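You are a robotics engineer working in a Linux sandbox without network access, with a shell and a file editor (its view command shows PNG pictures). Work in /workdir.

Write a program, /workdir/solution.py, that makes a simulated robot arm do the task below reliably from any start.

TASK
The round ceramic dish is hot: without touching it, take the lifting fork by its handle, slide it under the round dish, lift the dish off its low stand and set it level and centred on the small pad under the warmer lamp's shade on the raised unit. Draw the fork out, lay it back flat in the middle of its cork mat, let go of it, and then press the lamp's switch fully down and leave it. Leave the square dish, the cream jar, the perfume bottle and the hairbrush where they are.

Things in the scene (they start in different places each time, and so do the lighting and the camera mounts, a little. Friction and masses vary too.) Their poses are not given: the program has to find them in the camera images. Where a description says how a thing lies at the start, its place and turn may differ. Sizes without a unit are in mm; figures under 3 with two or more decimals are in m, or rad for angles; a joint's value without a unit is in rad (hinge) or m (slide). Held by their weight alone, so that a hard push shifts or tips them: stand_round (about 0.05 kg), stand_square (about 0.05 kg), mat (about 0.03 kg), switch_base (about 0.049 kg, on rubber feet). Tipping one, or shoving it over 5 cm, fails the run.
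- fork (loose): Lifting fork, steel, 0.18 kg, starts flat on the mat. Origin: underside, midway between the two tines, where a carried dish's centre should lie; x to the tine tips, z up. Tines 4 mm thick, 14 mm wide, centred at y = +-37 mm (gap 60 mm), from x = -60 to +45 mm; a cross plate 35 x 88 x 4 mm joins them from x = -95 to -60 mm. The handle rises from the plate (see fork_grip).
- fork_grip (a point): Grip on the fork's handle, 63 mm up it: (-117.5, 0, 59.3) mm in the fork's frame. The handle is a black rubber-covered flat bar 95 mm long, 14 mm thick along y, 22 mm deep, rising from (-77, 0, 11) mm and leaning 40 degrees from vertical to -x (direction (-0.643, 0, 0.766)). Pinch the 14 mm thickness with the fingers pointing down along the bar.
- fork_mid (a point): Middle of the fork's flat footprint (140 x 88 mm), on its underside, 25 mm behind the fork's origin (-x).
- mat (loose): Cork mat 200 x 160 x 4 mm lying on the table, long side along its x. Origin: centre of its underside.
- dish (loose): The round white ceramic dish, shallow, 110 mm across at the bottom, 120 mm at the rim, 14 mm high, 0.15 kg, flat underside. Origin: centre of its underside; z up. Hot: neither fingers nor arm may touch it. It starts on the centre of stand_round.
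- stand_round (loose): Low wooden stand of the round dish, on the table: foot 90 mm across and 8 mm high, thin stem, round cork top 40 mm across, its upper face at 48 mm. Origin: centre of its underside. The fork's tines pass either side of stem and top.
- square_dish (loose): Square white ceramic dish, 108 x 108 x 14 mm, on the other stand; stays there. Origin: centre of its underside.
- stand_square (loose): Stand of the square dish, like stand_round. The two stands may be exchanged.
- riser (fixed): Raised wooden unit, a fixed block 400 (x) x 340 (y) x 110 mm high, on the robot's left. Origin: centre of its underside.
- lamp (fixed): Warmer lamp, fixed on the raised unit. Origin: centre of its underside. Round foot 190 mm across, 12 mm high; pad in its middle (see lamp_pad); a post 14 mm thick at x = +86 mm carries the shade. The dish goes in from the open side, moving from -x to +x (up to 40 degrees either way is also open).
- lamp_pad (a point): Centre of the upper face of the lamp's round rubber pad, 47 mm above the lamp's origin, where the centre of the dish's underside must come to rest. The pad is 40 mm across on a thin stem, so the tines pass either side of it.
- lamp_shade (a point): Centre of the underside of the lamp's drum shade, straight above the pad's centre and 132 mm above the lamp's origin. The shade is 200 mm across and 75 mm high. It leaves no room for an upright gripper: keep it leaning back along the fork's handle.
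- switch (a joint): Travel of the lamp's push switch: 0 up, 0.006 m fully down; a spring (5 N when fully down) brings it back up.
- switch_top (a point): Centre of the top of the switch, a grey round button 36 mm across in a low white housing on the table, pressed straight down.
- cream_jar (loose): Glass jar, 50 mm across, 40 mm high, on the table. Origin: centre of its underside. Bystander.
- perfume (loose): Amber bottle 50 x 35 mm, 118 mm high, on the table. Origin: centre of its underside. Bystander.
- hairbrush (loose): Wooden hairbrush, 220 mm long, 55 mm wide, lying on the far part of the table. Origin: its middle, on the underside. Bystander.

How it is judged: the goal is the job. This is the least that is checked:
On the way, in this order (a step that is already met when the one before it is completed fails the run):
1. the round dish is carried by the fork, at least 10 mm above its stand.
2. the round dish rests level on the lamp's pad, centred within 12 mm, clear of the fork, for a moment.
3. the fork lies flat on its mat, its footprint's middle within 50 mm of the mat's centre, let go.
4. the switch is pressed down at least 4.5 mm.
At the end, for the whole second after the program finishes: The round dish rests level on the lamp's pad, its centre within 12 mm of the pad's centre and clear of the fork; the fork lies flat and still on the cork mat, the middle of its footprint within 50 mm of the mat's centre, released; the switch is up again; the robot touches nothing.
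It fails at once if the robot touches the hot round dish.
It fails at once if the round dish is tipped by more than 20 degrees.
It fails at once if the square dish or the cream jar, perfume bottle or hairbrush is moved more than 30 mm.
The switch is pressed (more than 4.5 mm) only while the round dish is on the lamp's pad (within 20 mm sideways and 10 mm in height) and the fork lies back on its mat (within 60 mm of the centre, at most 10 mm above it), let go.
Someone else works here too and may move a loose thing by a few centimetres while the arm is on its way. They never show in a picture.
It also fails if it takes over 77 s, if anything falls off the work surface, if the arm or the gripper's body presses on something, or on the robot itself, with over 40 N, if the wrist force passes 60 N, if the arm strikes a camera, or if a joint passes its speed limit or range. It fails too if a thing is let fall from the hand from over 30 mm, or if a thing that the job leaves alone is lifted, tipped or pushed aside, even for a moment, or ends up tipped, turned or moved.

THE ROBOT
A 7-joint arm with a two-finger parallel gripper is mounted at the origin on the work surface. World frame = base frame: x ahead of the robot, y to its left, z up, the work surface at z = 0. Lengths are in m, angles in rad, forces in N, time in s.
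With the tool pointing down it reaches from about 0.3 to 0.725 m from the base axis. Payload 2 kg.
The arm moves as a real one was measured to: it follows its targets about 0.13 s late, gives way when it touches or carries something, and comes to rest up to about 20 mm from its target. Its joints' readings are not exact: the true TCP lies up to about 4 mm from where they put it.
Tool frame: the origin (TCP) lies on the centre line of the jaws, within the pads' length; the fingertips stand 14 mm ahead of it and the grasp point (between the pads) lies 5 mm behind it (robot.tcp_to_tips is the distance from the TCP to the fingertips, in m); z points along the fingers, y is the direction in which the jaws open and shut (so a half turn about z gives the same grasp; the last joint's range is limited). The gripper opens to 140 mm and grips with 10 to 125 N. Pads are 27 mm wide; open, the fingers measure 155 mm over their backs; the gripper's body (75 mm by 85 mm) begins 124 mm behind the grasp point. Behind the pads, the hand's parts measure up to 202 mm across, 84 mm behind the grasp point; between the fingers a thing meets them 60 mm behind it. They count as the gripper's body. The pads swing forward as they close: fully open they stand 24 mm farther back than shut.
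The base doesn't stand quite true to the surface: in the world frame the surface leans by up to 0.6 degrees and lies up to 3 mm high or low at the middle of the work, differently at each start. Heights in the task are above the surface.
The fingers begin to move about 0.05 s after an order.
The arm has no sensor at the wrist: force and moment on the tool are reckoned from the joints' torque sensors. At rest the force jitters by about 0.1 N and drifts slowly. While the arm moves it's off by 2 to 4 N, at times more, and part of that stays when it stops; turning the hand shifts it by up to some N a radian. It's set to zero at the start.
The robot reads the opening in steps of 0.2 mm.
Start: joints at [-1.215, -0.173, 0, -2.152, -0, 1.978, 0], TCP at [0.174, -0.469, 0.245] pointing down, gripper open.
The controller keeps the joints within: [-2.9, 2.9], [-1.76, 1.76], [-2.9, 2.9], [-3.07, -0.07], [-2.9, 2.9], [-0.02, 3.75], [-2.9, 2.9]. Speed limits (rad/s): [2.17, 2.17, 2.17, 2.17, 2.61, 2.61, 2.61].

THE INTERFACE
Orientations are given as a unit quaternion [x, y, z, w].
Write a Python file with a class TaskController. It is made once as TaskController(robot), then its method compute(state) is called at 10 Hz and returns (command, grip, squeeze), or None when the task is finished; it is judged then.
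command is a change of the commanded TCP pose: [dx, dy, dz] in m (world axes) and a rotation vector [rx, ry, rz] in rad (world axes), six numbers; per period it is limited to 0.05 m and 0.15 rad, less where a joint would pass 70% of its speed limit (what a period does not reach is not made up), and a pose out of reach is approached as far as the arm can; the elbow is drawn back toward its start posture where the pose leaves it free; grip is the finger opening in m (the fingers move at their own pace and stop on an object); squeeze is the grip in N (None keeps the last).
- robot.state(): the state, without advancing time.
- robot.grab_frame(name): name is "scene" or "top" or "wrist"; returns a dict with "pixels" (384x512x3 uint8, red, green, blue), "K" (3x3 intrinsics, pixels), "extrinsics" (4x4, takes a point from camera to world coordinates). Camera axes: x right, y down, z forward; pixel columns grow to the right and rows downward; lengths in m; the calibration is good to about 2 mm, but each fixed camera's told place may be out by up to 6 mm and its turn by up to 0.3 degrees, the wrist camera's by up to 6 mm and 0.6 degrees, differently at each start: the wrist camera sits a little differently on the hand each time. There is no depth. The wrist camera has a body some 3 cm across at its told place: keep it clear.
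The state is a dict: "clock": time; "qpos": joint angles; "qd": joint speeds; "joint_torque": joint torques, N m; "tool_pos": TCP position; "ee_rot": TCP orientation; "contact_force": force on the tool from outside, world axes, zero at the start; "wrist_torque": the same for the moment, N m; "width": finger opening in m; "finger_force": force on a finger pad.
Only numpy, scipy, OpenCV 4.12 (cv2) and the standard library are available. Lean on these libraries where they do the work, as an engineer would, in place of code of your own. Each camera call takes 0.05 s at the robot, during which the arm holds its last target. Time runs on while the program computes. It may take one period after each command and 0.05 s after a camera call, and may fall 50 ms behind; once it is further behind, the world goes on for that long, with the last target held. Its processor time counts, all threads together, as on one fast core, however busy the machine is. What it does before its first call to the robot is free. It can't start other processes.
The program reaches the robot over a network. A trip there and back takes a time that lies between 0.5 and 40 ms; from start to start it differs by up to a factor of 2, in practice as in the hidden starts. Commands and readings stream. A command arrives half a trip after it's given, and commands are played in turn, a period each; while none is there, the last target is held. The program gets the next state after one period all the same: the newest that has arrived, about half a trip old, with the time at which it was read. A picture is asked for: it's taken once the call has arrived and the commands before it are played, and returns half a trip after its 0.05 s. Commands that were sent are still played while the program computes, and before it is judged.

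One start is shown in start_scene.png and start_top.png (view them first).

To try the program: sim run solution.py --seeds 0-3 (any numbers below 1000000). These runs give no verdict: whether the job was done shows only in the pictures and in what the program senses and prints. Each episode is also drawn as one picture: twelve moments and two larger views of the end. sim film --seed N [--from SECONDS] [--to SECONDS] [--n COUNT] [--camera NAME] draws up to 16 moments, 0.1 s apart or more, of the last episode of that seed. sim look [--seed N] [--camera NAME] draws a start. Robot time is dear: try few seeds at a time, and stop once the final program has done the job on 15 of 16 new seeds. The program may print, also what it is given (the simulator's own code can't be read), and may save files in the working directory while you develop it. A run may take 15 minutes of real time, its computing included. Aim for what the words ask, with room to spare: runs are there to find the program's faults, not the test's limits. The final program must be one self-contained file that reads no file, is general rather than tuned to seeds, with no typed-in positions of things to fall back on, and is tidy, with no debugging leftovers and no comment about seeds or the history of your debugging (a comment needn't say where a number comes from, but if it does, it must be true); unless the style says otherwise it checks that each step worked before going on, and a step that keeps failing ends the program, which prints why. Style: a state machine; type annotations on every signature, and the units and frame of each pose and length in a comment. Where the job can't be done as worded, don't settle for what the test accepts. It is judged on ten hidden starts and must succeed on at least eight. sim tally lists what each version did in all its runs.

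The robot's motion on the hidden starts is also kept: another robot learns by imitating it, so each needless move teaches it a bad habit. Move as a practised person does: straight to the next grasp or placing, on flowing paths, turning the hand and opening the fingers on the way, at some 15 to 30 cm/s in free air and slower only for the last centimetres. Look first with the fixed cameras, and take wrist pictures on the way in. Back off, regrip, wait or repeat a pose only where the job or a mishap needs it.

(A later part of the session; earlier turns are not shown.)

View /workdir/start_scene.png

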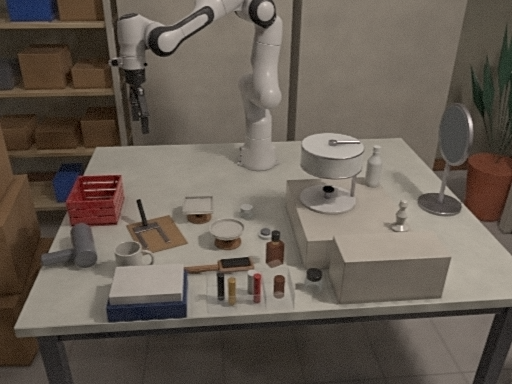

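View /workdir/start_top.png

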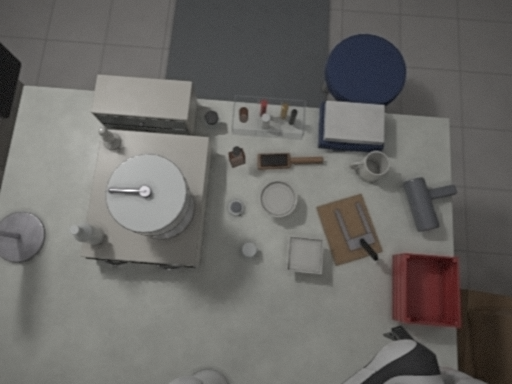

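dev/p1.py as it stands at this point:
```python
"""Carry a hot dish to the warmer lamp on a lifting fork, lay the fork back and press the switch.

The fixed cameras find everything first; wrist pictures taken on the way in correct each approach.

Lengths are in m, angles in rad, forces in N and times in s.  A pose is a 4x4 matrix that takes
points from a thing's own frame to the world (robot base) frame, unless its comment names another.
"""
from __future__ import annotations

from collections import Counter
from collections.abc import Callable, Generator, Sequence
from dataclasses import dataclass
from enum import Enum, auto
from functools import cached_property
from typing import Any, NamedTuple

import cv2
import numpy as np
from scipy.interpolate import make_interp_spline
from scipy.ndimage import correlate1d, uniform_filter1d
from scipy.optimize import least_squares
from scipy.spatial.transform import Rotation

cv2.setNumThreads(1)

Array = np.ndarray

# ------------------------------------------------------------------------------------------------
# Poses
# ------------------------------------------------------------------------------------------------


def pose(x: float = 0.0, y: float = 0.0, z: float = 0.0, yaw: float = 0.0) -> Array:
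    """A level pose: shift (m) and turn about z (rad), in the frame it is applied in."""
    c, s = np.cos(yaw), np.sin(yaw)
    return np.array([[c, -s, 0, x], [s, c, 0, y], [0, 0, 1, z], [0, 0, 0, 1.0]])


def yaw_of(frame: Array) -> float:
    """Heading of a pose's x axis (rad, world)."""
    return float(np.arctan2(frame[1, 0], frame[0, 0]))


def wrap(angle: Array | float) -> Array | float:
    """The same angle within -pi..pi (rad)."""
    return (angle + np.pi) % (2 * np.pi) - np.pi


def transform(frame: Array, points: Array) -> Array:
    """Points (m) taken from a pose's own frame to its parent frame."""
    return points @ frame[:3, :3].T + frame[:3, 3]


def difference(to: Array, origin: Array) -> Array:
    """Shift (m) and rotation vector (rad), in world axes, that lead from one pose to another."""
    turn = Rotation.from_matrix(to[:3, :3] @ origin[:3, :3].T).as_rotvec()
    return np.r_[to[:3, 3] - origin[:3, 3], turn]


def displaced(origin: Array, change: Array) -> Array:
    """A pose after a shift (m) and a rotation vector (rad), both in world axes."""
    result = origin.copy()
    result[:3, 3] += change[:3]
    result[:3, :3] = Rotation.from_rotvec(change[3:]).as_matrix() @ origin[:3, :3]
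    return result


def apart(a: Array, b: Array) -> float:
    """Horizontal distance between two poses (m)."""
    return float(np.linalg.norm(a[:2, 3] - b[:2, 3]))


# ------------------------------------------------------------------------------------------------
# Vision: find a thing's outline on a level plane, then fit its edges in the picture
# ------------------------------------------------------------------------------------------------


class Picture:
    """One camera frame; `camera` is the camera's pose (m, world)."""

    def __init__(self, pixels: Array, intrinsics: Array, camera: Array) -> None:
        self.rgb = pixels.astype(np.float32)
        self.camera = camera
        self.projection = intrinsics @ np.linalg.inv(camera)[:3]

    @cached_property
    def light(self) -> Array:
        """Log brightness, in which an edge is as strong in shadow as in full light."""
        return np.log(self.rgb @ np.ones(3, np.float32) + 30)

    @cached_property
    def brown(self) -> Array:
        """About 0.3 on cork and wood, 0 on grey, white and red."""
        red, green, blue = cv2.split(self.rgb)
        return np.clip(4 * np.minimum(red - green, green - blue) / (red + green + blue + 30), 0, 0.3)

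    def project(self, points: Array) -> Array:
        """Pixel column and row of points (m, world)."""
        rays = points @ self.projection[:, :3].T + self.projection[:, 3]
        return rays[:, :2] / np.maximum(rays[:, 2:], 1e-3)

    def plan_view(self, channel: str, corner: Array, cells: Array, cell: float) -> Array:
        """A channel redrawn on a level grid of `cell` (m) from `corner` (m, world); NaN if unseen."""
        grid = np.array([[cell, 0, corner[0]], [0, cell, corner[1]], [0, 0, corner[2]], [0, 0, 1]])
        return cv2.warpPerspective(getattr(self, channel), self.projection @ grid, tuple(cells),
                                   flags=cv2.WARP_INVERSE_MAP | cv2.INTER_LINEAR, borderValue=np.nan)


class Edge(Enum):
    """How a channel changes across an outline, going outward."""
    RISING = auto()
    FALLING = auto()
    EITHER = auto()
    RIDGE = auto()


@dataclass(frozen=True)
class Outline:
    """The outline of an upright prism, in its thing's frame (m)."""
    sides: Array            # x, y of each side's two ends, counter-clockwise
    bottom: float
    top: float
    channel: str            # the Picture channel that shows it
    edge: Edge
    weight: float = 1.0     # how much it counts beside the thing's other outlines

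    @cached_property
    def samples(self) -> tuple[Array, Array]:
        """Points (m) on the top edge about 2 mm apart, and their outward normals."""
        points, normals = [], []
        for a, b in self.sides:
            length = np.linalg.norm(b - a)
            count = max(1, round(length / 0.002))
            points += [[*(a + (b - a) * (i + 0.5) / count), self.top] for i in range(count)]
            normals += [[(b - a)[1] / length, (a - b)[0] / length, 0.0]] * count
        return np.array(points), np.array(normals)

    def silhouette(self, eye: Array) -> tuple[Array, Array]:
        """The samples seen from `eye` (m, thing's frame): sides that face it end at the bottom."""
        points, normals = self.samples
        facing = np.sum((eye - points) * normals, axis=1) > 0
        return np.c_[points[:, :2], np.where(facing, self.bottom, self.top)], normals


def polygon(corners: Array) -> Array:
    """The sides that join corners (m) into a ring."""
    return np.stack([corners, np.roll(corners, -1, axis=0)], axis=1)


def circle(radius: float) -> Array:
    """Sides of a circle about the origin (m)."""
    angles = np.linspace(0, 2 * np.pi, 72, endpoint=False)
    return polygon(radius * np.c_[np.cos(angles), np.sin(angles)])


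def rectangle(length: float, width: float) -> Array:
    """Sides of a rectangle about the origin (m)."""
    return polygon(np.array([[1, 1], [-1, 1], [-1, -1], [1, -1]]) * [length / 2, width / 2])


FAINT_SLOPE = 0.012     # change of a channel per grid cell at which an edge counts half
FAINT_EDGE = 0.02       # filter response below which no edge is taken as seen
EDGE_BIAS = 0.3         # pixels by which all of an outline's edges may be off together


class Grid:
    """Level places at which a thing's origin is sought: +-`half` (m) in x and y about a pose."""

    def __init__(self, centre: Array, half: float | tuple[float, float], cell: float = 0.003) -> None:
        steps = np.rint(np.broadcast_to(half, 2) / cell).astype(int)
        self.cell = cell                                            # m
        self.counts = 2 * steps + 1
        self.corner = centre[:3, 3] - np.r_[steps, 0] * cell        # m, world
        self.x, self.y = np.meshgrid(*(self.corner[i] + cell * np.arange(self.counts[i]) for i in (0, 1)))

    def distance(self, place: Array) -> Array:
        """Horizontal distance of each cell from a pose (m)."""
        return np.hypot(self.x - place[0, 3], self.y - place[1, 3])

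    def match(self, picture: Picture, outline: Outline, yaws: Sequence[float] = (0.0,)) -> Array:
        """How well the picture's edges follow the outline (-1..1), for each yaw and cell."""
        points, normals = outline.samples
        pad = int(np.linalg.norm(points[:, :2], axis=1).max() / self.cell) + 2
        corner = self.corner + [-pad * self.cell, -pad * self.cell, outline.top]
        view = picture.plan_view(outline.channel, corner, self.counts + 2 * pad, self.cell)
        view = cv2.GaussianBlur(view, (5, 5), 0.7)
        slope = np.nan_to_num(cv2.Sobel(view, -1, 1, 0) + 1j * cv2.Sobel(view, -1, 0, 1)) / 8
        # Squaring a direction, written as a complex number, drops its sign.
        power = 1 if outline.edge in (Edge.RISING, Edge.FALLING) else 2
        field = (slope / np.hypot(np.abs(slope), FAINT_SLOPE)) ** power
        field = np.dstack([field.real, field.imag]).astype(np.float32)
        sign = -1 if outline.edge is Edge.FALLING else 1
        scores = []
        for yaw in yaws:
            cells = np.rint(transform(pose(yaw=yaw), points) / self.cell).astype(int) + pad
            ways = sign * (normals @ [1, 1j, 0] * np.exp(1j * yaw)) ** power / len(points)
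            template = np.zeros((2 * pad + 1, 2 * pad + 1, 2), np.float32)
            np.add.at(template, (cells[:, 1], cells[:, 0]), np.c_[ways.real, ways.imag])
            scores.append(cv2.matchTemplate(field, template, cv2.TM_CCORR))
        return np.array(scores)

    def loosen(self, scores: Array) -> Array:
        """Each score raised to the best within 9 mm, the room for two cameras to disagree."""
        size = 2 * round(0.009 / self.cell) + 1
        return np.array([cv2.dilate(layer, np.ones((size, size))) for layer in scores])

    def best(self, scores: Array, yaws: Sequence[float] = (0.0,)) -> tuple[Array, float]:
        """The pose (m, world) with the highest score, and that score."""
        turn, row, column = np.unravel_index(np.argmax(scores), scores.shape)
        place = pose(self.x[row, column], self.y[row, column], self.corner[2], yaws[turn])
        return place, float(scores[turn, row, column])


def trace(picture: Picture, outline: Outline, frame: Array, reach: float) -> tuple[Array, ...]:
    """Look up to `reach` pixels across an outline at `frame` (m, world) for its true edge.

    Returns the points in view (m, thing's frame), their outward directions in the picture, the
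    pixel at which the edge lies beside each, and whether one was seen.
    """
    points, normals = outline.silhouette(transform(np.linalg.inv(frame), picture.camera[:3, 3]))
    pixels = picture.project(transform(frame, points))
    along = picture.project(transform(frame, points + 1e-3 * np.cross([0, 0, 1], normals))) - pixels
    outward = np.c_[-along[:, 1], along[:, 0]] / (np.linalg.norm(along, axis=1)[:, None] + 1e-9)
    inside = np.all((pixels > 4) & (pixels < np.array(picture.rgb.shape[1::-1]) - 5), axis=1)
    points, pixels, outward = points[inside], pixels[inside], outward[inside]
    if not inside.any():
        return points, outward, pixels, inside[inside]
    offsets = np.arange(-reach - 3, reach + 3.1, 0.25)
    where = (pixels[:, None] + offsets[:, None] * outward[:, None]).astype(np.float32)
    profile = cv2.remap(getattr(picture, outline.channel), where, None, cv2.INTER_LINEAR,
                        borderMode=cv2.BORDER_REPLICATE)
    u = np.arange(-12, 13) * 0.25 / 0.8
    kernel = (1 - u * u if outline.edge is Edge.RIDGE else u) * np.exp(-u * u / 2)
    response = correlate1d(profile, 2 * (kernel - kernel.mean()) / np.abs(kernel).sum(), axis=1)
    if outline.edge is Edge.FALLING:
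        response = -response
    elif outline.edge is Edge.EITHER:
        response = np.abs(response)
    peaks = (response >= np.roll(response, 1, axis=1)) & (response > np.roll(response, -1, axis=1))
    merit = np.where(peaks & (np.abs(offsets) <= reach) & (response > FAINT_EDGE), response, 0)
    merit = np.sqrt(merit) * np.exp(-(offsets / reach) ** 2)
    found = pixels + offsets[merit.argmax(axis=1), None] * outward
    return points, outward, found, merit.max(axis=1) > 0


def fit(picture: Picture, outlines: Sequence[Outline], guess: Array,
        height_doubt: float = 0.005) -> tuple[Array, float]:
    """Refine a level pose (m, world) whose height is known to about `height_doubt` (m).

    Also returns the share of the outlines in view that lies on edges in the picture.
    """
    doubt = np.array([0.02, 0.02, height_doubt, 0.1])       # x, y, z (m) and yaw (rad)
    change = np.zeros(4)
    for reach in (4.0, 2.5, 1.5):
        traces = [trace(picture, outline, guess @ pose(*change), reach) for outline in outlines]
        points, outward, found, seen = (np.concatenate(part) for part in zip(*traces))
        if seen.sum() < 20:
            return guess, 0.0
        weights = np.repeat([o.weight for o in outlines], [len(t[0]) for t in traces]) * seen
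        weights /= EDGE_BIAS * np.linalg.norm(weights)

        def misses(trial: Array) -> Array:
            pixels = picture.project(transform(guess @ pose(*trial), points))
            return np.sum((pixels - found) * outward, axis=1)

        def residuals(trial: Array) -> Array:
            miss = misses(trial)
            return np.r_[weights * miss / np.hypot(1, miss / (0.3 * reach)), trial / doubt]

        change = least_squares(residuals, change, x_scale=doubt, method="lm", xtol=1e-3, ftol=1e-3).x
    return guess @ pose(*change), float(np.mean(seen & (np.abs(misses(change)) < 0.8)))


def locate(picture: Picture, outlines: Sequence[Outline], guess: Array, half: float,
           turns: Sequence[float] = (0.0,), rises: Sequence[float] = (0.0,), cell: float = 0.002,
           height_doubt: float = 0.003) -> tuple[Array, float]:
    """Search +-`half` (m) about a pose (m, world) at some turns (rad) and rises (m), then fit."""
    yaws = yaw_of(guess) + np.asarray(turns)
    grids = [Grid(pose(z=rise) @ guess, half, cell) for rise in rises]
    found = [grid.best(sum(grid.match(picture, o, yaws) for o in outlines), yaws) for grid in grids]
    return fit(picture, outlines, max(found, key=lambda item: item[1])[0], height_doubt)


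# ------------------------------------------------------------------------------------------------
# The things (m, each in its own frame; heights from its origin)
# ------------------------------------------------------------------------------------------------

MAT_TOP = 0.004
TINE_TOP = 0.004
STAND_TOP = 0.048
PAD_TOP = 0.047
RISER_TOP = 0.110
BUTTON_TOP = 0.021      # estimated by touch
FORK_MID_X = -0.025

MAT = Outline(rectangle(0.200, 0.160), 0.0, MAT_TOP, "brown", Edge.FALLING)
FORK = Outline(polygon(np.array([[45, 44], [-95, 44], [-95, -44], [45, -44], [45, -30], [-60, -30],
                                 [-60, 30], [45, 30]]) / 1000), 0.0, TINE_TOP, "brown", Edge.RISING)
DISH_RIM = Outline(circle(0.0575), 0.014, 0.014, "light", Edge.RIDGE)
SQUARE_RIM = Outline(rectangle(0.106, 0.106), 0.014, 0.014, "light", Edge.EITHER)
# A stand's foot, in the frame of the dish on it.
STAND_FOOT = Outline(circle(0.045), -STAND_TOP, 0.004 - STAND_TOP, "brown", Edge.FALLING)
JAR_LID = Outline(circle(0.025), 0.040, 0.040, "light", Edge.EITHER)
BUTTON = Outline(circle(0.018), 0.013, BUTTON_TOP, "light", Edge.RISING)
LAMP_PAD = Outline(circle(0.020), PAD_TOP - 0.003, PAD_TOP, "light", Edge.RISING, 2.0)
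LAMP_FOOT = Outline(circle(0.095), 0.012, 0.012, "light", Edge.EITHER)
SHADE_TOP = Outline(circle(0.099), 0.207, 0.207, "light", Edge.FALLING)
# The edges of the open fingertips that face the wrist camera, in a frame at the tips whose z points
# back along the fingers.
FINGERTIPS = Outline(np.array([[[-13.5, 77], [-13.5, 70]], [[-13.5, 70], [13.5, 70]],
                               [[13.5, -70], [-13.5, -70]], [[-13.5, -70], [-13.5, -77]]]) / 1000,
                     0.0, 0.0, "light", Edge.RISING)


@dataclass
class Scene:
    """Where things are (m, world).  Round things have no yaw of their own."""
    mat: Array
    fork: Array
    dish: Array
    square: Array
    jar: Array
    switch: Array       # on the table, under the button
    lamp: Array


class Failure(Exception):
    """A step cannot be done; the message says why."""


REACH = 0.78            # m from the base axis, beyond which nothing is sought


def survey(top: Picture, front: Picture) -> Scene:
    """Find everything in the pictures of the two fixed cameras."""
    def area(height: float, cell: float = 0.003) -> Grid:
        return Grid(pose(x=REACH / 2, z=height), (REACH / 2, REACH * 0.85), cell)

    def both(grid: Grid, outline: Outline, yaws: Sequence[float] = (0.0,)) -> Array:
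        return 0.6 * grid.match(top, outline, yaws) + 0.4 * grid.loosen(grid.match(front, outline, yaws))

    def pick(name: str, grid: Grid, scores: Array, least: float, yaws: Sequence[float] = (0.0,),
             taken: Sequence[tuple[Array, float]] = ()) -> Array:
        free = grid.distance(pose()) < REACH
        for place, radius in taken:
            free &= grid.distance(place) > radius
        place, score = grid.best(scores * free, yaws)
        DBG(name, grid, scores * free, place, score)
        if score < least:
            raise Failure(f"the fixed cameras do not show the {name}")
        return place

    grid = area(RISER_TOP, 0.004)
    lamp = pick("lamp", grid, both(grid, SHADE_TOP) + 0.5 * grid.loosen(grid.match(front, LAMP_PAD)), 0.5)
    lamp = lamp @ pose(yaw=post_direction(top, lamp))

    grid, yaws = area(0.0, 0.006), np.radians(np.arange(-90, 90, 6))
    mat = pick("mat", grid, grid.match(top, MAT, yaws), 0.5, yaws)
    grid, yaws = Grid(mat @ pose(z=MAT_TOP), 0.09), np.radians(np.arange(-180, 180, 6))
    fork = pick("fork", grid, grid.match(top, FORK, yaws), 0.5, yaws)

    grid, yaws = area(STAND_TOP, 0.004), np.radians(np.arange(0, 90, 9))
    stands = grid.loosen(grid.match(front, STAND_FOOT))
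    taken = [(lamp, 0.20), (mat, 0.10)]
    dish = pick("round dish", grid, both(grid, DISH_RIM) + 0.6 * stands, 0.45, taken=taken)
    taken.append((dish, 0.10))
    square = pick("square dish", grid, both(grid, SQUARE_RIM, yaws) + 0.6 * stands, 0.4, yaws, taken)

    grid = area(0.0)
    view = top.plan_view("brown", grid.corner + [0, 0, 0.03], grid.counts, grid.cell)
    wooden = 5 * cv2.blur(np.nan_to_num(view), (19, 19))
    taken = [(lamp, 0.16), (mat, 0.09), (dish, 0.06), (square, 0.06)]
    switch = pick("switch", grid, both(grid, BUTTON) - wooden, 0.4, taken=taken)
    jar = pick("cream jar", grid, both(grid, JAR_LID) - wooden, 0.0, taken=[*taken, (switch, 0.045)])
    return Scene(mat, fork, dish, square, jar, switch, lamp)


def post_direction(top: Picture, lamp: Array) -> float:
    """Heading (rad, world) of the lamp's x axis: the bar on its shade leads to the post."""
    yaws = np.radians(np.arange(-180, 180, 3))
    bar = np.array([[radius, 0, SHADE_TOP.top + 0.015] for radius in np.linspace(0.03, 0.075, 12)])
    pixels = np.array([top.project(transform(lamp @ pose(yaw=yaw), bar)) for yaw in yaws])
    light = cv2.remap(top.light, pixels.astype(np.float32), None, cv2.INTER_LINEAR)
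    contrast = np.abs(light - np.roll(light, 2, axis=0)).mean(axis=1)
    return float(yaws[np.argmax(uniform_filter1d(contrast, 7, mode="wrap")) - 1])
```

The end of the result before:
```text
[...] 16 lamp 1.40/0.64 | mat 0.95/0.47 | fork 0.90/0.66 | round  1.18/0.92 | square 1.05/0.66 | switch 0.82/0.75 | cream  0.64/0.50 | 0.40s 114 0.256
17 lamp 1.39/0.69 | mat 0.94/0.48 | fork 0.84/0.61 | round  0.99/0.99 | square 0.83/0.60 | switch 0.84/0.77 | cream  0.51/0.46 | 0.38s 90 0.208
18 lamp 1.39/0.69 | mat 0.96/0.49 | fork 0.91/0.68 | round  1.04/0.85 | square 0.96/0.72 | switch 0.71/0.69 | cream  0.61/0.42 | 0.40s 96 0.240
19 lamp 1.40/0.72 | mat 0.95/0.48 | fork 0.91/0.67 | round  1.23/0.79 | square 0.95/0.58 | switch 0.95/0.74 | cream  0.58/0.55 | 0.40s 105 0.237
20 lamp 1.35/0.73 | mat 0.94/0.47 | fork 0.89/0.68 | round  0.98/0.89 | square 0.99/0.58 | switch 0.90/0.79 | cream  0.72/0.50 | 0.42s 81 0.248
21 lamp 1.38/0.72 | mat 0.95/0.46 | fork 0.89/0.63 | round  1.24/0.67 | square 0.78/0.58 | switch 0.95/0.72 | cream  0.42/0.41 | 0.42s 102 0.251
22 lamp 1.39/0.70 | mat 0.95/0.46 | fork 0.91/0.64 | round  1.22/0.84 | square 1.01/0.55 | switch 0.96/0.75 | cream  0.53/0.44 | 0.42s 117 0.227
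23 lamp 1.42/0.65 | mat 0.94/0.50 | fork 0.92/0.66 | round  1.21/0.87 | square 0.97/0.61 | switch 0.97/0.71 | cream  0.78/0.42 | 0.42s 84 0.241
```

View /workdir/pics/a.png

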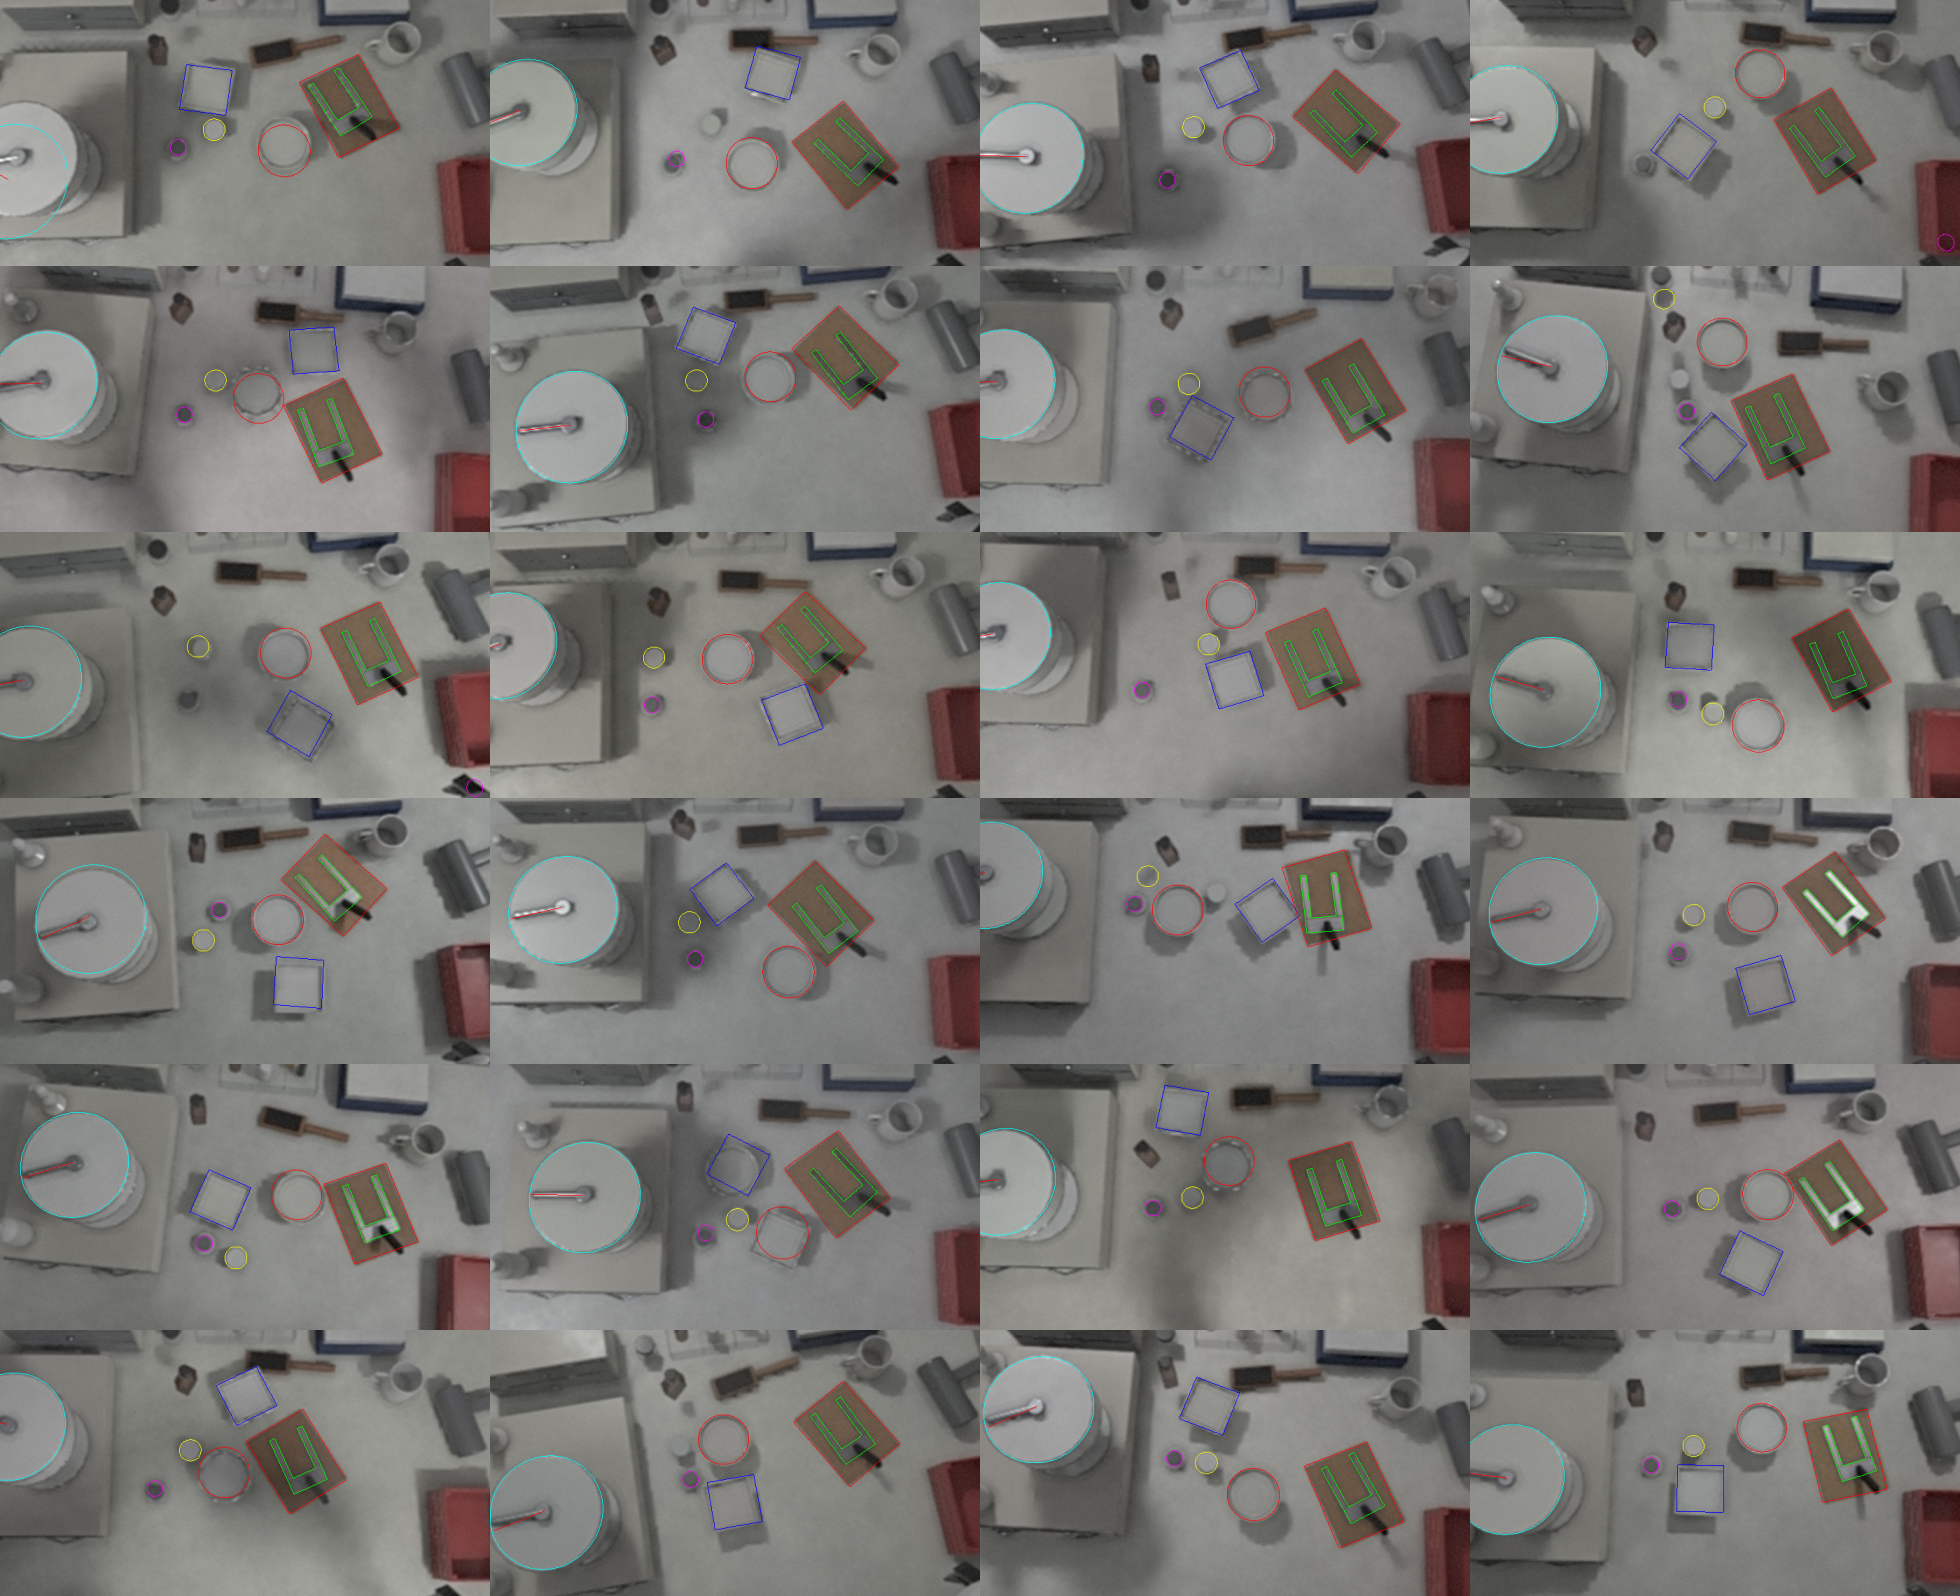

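```bash
cd /workdir; cat > dev/t4.py <<'E'
import sys,pickle,time;sys.path.insert(0,'dev')
import p1
from p1 import *
p1.DBG=lambda *a:0
D=[]
for s in range(24):
    d=pickle.load(open(f'data/s{s}.pkl','rb'));t,c=[Picture(d[n][0]['pixels'],d[n][0]['K'],d[n][0]['extrinsics']) for n in('top','scene')]
    S=survey(t,c)
    if s==17:S.dish,S.square=S.square,S.dish
    for k,n,x,y in((1,'jar',.555,-.03),(7,'jar',.575,0),(14,'jar',.6,-.09),(21,'jar',.55,.02),(3,'switch',.44,.085),(8,'switch',.47,.04),(0,'lamp',.46,.3)):
        if k==s:setattr(S,n,pose(x,y,getattr(S,n)[2,3]))
    D.append((t,c,S))
pickle.dump(D,open('/tmp/D.pkl','wb'))
rows=[]
for n,z,h in(('dish',.014,.09),('square',.014,.09),('jar',.04,.06),('switch',.02,.06)):
  for cam in(0,1):
    r=[]
    for d in D:
        F=getattr(d[2],n);v=d[cam].plan_view('light',F[:3,3]+[-h,-h,z],np.array([80,80]),h/40);r.append(np.clip((v-np.median(v))*300+128,0,255))
    rows.append(np.hstack(r))
cv2.imwrite('pics/a.png',cv2.resize(np.vstack([r[:,:960] for r in rows]+[r[:,960:] for r in rows]).astype(np.uint8),None,fx=1.5,fy=1.5))
E
python3 dev/t4.py
```

View /workdir/pics/a.png

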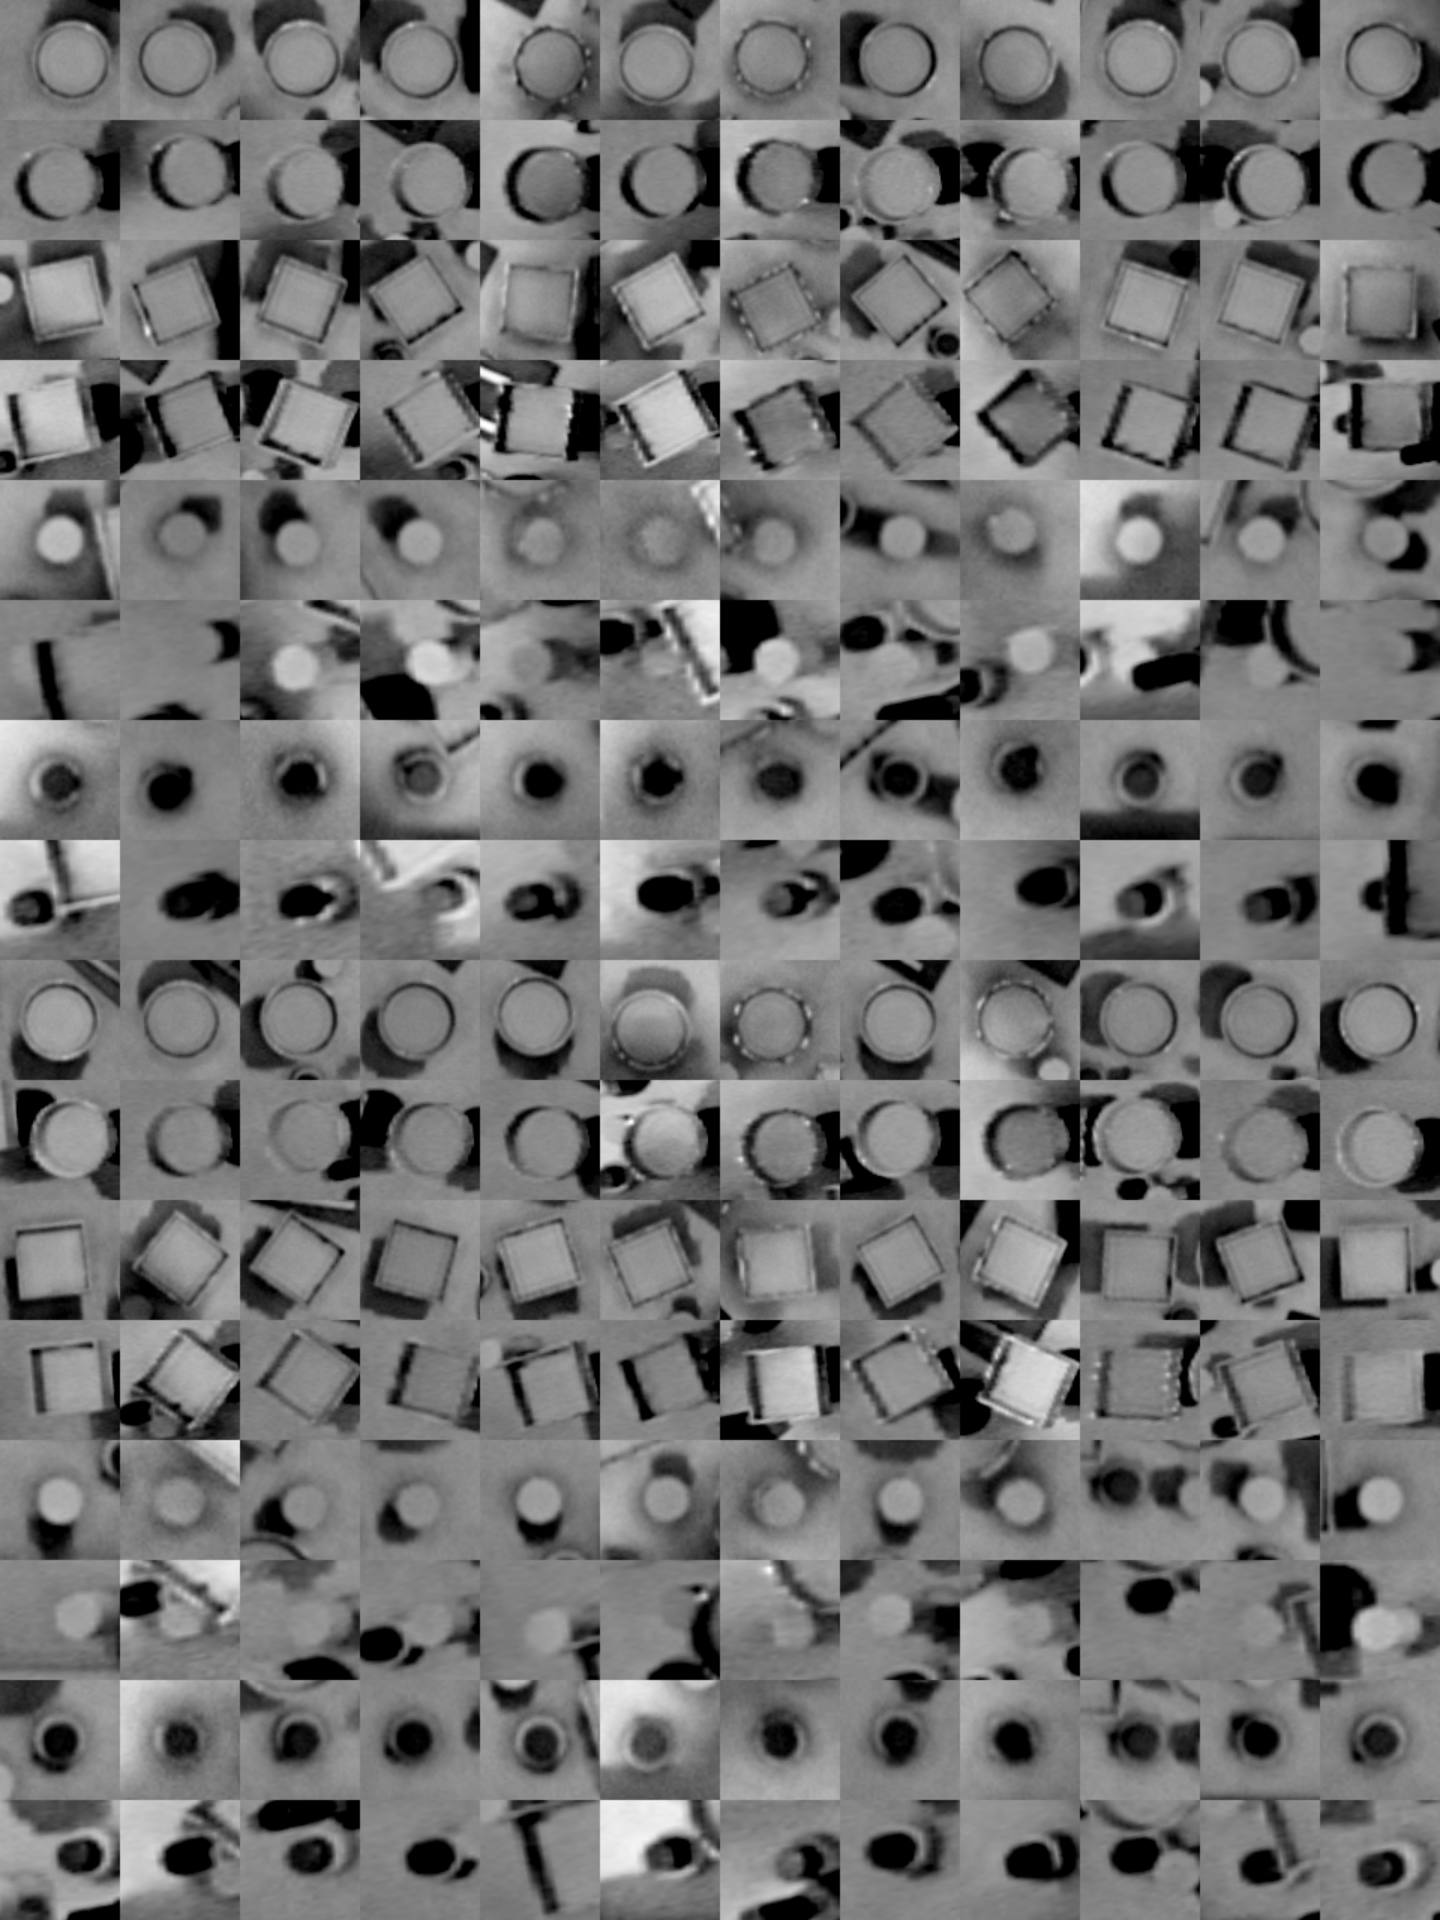

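```bash
cd /workdir; python3 - <<'E'
s=open('dev/p1.py').read()
s=s.replace("    RIDGE = auto()\n","    RIDGE = auto()\n    VALLEY = auto()\n")
a=s.index("        slope = np.nan_to_num");b=s.index("        scores = []")
s=s[:a]+'''        # Directions are written as complex numbers; squaring one drops its sign.
        if outline.edge in (Edge.RIDGE, Edge.VALLEY):
            xx, yy, xy = (cv2.Sobel(view, -1, *order) for order in ((2, 0), (0, 2), (1, 1)))
            field, power = (xx - yy + 2j * xy) / 4, 2
        else:
            field, power = (cv2.Sobel(view, -1, 1, 0) + 1j * cv2.Sobel(view, -1, 0, 1)) / 8, 1
        field = np.nan_to_num(field)
        field /= np.hypot(np.abs(field), FAINT_SLOPE)
        if outline.edge is Edge.EITHER:
            field, power = field ** 2, 2
        field = np.dstack([field.real, field.imag]).astype(np.float32)
        sign = -1 if outline.edge in (Edge.FALLING, Edge.RIDGE) else 1
'''+s[b:]
s=s.replace('''    @cached_property
    def brown(''','''    @cached_property
    def colour(self) -> Array:
        """Saturation: about 0 on grey and white, 0.15 or more on wood and red."""
        red, green, blue = cv2.split(self.rgb)
        return np.abs(red - blue) / (red + green + blue + 30)

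    @cached_property
    def brown(''')
open('dev/p1.py','w').write(s)
E
cat > dev/t5.py <<'E'
import sys,pickle,time;sys.path.insert(0,'dev')
import p1
from p1 import *
np.set_printoptions(precision=2,suppress=True,linewidth=220)
D=pickle.load(open('/tmp/D.pkl','rb'));D[21][2].jar=pose(.605,.02)
def area(h,c=.003): return Grid(pose(x=REACH/2,z=h),(REACH/2,REACH*.85),c)
def ev(label,name,g,fn,excl=lambda S:[]):
    a=[];b=[];wh=[]
    for t,c,S in D:
        sc=fn(g,t,c).max(0);F=getattr(S,name);free=g.distance(pose())<REACH
        for P,r in excl(S): free&=g.distance(P)>r
        d=g.distance(F);a.append(sc[d<.02].max());m=sc*(free&(d>.035));b.append(m.max());i=np.argmax(m);wh.append((g.x.flat[i],g.y.flat[i]))
    a,b=np.array(a),np.array(b);i=np.argsort(a-b)[:3];print(label,'true min/mean %.2f %.2f false max/mean %.2f %.2f'%(a.min(),a.mean(),b.max(),b.mean()),'worst',i,(a-b)[i],np.array(wh)[i].ravel())
def O(s,z,e):return Outline(s,z,z,'light',e)
ex=lambda S:[(S.lamp,.2),(S.mat,.1)]
g=area(STAND_TOP)
for r in(.051,.053,.055): ev('dish valley %g'%r,'dish',g,lambda g,t,c,o=O(circle(r),.01,Edge.VALLEY):g.match(t,o),ex)
ev('dish ridge','dish',g,lambda g,t,c:g.match(t,DISH_RIM),ex)
V=O(circle(.053),.01,Edge.VALLEY)
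ev('dish v+st','dish',g,lambda g,t,c:g.match(t,V)+.3*g.loosen(g.match(c,STAND_FOOT)),ex)
ev('dish v+r+st','dish',g,lambda g,t,c:g.match(t,V)+g.match(t,DISH_RIM)+.5*g.loosen(g.match(c,STAND_FOOT)),ex)
ys=np.radians(np.arange(0,90,9));ex2=lambda S:ex(S)+[(S.dish,.1)]
for r in(.094,.098,.102): ev('sq valley %g'%r,'square',g,lambda g,t,c,o=O(rectangle(r,r),.01,Edge.VALLEY):g.match(t,o,ys),ex2)
Q=O(rectangle(.098,.098),.01,Edge.VALLEY)
ev('sq v+st','square',g,lambda g,t,c:g.match(t,Q,ys)+.5*g.loosen(g.match(c,STAND_FOOT)),ex2)
ev('sq v+e+st','square',g,lambda g,t,c:g.match(t,Q,ys)+.5*g.match(t,SQUARE_RIM,ys)+.7*g.loosen(g.match(c,STAND_FOOT)),ex2)
g=area(0);ex3=lambda S:[(S.lamp,.16),(S.mat,.09),(S.dish,.06),(S.square,.06)]
def clut(g,t):
    v=lambda ch:t.plan_view(ch,g.corner+[0,0,.03],g.counts,g.cell)
    col=np.nan_to_num(v('colour'),nan=1);l=np.nan_to_num(v('light'))
    return cv2.blur(5*np.maximum(col-.04,0)+np.maximum(np.median(l)-.8-l,0),(19,19))
for r in(.017,.019): ev('sw %g'%r,'switch',g,lambda g,t,c,o=O(circle(r),.021,Edge.RISING):g.match(t,o)-clut(g,t),ex3)
H=O(circle(.023),.013,Edge.RIDGE)
ev('sw+h','switch',g,lambda g,t,c:g.match(t,BUTTON)+.5*g.match(t,H)-2*clut(g,t),ex3)
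ev('sw+c','switch',g,lambda g,t,c:g.match(t,BUTTON)+.3*g.loosen(g.match(c,BUTTON))-2*clut(g,t),ex3)
ev('sw+h+c','switch',g,lambda g,t,c:g.match(t,BUTTON)+.5*g.match(t,H)+.3*g.loosen(g.match(c,BUTTON))-2*clut(g,t),ex3)
for r in(.023,.025): ev('jar %g'%r,'jar',g,lambda g,t,c,o=O(circle(r),.04,Edge.FALLING):g.match(t,o)-2*clut(g,t),lambda S:ex3(S)+[(S.switch,.045)])
J=O(circle(.024),.04,Edge.FALLING);J2=O(circle(.027),.04,Edge.VALLEY)
ev('jar+v','jar',g,lambda g,t,c:g.match(t,J)+g.match(t,J2)-2*clut(g,t),lambda S:ex3(S)+[(S.switch,.045)])
g=area(RISER_TOP,.004);L=O(circle(.1),.207,Edge.EITHER)
ev('lamp','lamp',g,lambda g,t,c:.6*g.match(t,L)+.4*g.loosen(g.match(c,L))+.3*g.loosen(g.match(c,LAMP_PAD)))
E
python3 dev/t5.py
```

```text
dish valley 0.051 true min/mean 0.65 0.85 false max/mean 0.54 0.45 worst [17 12  7] [0.22 0.31 0.32] [ 0.31 -0.62  0.53 -0.12  0.32 -0.63]
dish valley 0.053 true min/mean 0.42 0.74 false max/mean 0.52 0.42 worst [17 12 14] [0.03 0.23 0.23] [ 0.43 -0.19  0.53 -0.13  0.51  0.02]
dish valley 0.055 true min/mean 0.22 0.36 false max/mean 0.54 0.45 worst [14  9  0] [-0.23 -0.22 -0.17] [ 0.55 -0.2   0.32 -0.63  0.65 -0.03]
dish ridge true min/mean 0.23 0.71 false max/mean 0.48 0.42 worst [ 6 18  4] [-0.17 -0.04  0.01] [ 0.42  0.5   0.73 -0.14  0.74 -0.14]
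dish v+st true min/mean 0.59 0.94 false max/mean 0.65 0.51 worst [17 14  7] [0.04 0.28 0.34] [ 0.43 -0.19  0.55 -0.2   0.42 -0.1 ]
dish v+r+st true min/mean 1.35 1.76 false max/mean 0.81 0.67 worst [17  6 18] [0.6  0.7  0.85] [ 0.43 -0.2   0.45 -0.04  0.73  0.02]
sq valley 0.094 true min/mean 0.32 0.56 false max/mean 0.73 0.56 worst [12  3 17] [-0.25 -0.22 -0.11] [ 0.41 -0.61  0.32 -0.63  0.4  -0.62]
sq valley 0.098 true min/mean 0.23 0.39 false max/mean 0.70 0.54 worst [16 17  5] [-0.33 -0.32 -0.31] [ 0.4  -0.61  0.4  -0.62  0.32 -0.62]
sq valley 0.102 true min/mean 0.25 0.53 false max/mean 0.68 0.55 worst [6 2 8] [-0.34 -0.17 -0.15] [ 0.32 -0.63  0.41 -0.63  0.4  -0.62]
sq v+st true min/mean 0.49 0.67 false max/mean 0.73 0.60 worst [19  5 15] [-0.2  -0.14 -0.07] [ 0.32 -0.6   0.32 -0.62  0.37 -0.17]
sq v+e+st true min/mean 0.79 0.99 false max/mean 0.96 0.83 worst [ 5 19 12] [-0.15 -0.08 -0.07] [ 0.32 -0.62  0.32 -0.6   0.77 -0.1 ]
sw 0.017 true min/mean 0.83 0.95 false max/mean 0.97 0.87 worst [ 8 10 14] [-0.06 -0.04 -0.01] [0.73 0.07 0.73 0.02 0.73 0.04]
sw 0.019 true min/mean 0.90 0.95 false max/mean 0.96 0.86 worst [10 14  3] [-0.03  0.01  0.01] [0.73 0.02 0.72 0.05 0.68 0.04]
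sw+h true min/mean 1.15 1.33 false max/mean 1.36 1.16 worst [10  8 14] [-0.05 -0.04 -0.01] [0.73 0.03 0.73 0.07 0.73 0.05]
sw+c true min/mean 1.02 1.17 false max/mean 1.12 0.99 worst [18  8 10] [-0.01  0.07  0.09] [0.63 0.12 0.73 0.07 0.73 0.02]
sw+h+c true min/mean 1.27 1.55 false max/mean 1.52 1.29 worst [ 8 18 10] [-0.01  0.02  0.06] [0.73 0.07 0.63 0.12 0.73 0.03]
jar 0.023 true min/mean 0.42 0.90 false max/mean 0.85 0.74 worst [21 11  5] [-0.29  0.04  0.06] [0.35 0.4  0.31 0.44 0.37 0.61]
jar 0.025 true min/mean 0.18 0.81 false max/mean 0.85 0.73 worst [21  1 11] [-0.54 -0.15 -0.13] [ 0.35  0.4   0.05 -0.56  0.31  0.44]
jar+v true min/mean 0.75 1.72 false max/mean 1.27 1.16 worst [21  1  5] [-0.4   0.39  0.41] [ 0.18 -0.59  0.49  0.58  0.37  0.61]
lamp true min/mean 0.78 1.10 false max/mean 0.80 0.53 worst [ 0  8 12] [-0.02  0.16  0.32] [0.42 0.3  0.54 0.3  0.57 0.17]
```

```bash
cd /workdir; python3 - <<'E'
s=open('dev/p1.py').read()
a=s.index("    def loosen(");b=s.index("    def best(")
s=s[:a]+'''    def match_loosely(self, picture: Picture, outline: Outline) -> Array:
        """The match of a second, slanting camera: its place is least sure along its line of sight."""
        slack = 0.009 + 0.018 * np.abs(picture.camera[:2, 2])       # m, along world x and y
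        window = np.ones(2 * np.rint(slack[::-1] / self.cell).astype(int) + 1)
        return cv2.dilate(self.match(picture, outline)[0], window)[None]

'''+s[b:]
open('dev/p1.py','w').write(s)
s=open('dev/t5.py').read()
s=s[:s.index("ex=lambda")]+'''
def clut(g,t,z=.03,n=19):
    v=lambda ch:np.nan_to_num(t.plan_view(ch,g.corner+[0,0,z],g.counts,g.cell))
    l=v('light');return cv2.blur(10*np.maximum(v('colour')-.04,0)+5*v('brown')+2*np.maximum(np.median(l)-.8-l,0),(n,n))
ex=lambda S:[(S.lamp,.2),(S.mat,.1)]
g=area(STAND_TOP);V=O(circle(.0515),.01,Edge.VALLEY)
ev('dish v+r+st','dish',g,lambda g,t,c:g.match(t,V)+.5*g.match(t,DISH_RIM)+.5*g.match_loosely(c,STAND_FOOT)-clut(g,t,.014),ex)
ys=np.radians(np.arange(0,90,9));ex2=lambda S:ex(S)+[(S.dish,.1)]
for r in(.088,.091,.094): ev('sq valley %g'%r,'square',g,lambda g,t,c,o=O(rectangle(r,r),.01,Edge.VALLEY):g.match(t,o,ys)-clut(g,t,.014),ex2)
ev('sq e+st','square',g,lambda g,t,c:g.match(t,SQUARE_RIM,ys)+.5*g.match_loosely(c,STAND_FOOT)-clut(g,t,.014),ex2)
Q=O(rectangle(.092,.092),.01,Edge.VALLEY)
ev('sq v+e+st','square',g,lambda g,t,c:.5*g.match(t,Q,ys)+g.match(t,SQUARE_RIM,ys)+.5*g.match_loosely(c,STAND_FOOT)-clut(g,t,.014),ex2)
g=area(0);ex3=lambda S:[(S.lamp,.16),(S.mat,.09),(S.dish,.06),(S.square,.06)]
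H=O(circle(.023),.013,Edge.RIDGE)
ev('sw+c','switch',g,lambda g,t,c:g.match(t,BUTTON)+.3*g.match_loosely(c,BUTTON)-clut(g,t),ex3)
ev('sw+h+c','switch',g,lambda g,t,c:g.match(t,BUTTON)+.5*g.match(t,H)+.3*g.match_loosely(c,BUTTON)-clut(g,t),ex3)
ev('sw+h+c25','switch',g,lambda g,t,c:g.match(t,BUTTON)+.5*g.match(t,H)+.3*g.match_loosely(c,BUTTON)-2*clut(g,t,n=23),ex3)
J=O(circle(.023),.04,Edge.FALLING);J2=O(circle(.027),.04,Edge.VALLEY)
ev('jar+v','jar',g,lambda g,t,c:g.match(t,J)+g.match(t,J2)-clut(g,t),lambda S:ex3(S)+[(S.switch,.045)])
t=D[21][0];print(g.best((g.match(t,J)+g.match(t,J2))*(g.distance(D[21][2].jar)<.08)))
g=area(RISER_TOP,.004);L=O(circle(.1),.207,Edge.EITHER)
ev('lamp','lamp',g,lambda g,t,c:g.match(t,L)+.5*g.match_loosely(c,L)+.5*g.match_loosely(c,LAMP_PAD))
L2=O(circle(.098),.207,Edge.RIDGE);L3=O(circle(.102),.207,Edge.VALLEY)
ev('lamp r','lamp',g,lambda g,t,c:g.match(t,L2))
ev('lamp v','lamp',g,lambda g,t,c:g.match(t,L3))
ev('lamp v+','lamp',g,lambda g,t,c:g.match(t,L3)+g.match(t,L)+.5*g.match_loosely(c,LAMP_PAD))
'''
open('dev/t5.py','w').write(s)
E
python3 dev/t5.py
```

```text
dish v+r+st true min/mean 1.26 1.54 false max/mean 0.84 0.67 worst [ 6 17 18] [0.56 0.57 0.68] [ 0.45 -0.04  0.43 -0.2   0.73  0.02]
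sq valley 0.088 true min/mean 0.20 0.37 false max/mean 0.55 0.47 worst [8 6 3] [-0.33 -0.27 -0.21] [0.74 0.2  0.72 0.2  0.68 0.15]
sq valley 0.091 true min/mean 0.28 0.53 false max/mean 0.53 0.46 worst [12  3 21] [-0.18 -0.11 -0.1 ] [ 0.38 -0.16  0.18 -0.57  0.7   0.17]
sq valley 0.094 true min/mean 0.32 0.55 false max/mean 0.57 0.47 worst [ 3 12 23] [-0.18 -0.15 -0.08] [ 0.18 -0.57  0.38 -0.16  0.41 -0.05]
sq e+st true min/mean 0.66 0.93 false max/mean 0.74 0.61 worst [ 8  6 21] [-0.    0.09  0.12] [ 0.2  -0.66  0.2  -0.66  0.41 -0.09]
sq v+e+st true min/mean 0.79 1.15 false max/mean 0.99 0.73 worst [21  8 12] [0.03 0.05 0.15] [ 0.41 -0.09  0.2  -0.66  0.38 -0.16]
sw+c true min/mean 1.14 1.22 false max/mean 1.09 1.00 worst [11  3 16] [0.11 0.12 0.14] [ 0.46 -0.07  0.55 -0.1   0.41 -0.05]
sw+h+c true min/mean 1.42 1.60 false max/mean 1.46 1.28 worst [ 3 21 14] [0.11 0.11 0.12] [ 0.69  0.04  0.7  -0.02  0.73  0.05]
sw+h+c25 true min/mean 1.42 1.59 false max/mean 1.44 1.25 worst [ 3 21 14] [0.11 0.12 0.16] [ 0.69  0.04  0.7  -0.02  0.73  0.05]
jar+v true min/mean 0.89 1.74 false max/mean 1.25 1.15 worst [21  5 18] [-0.23  0.4   0.43] [ 0.18 -0.59  0.37  0.61  0.39  0.55]
(array([[ 1.  , -0.  ,  0.  ,  0.56],
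       [ 0.  ,  1.  ,  0.  , -0.02],
       [ 0.  ,  0.  ,  1.  ,  0.  ],
       [ 0.  ,  0.  ,  0.  ,  1.  ]]), 0.9981508851051331)
lamp true min/mean 1.62 1.76 false max/mean 1.20 1.04 worst [ 0 19  8] [0.42 0.62 0.64] [0.42 0.29 0.45 0.22 0.55 0.3 ]
lamp r true min/mean 0.22 0.31 false max/mean 0.43 0.39 worst [19  9 22] [-0.18 -0.18 -0.15] [ 0.55 -0.48  0.37 -0.52  0.35 -0.52]
lamp v true min/mean 0.55 0.80 false max/mean 0.41 0.36 worst [ 0 11 22] [0.15 0.35 0.36] [ 0.61 -0.31  0.47 -0.02  0.59 -0.02]
lamp v+ true min/mean 1.90 2.13 false max/mean 1.03 0.88 worst [11  0 12] [1.01 1.01 1.07] [ 0.37 -0.54  0.76  0.17  0.61  0.22]
```

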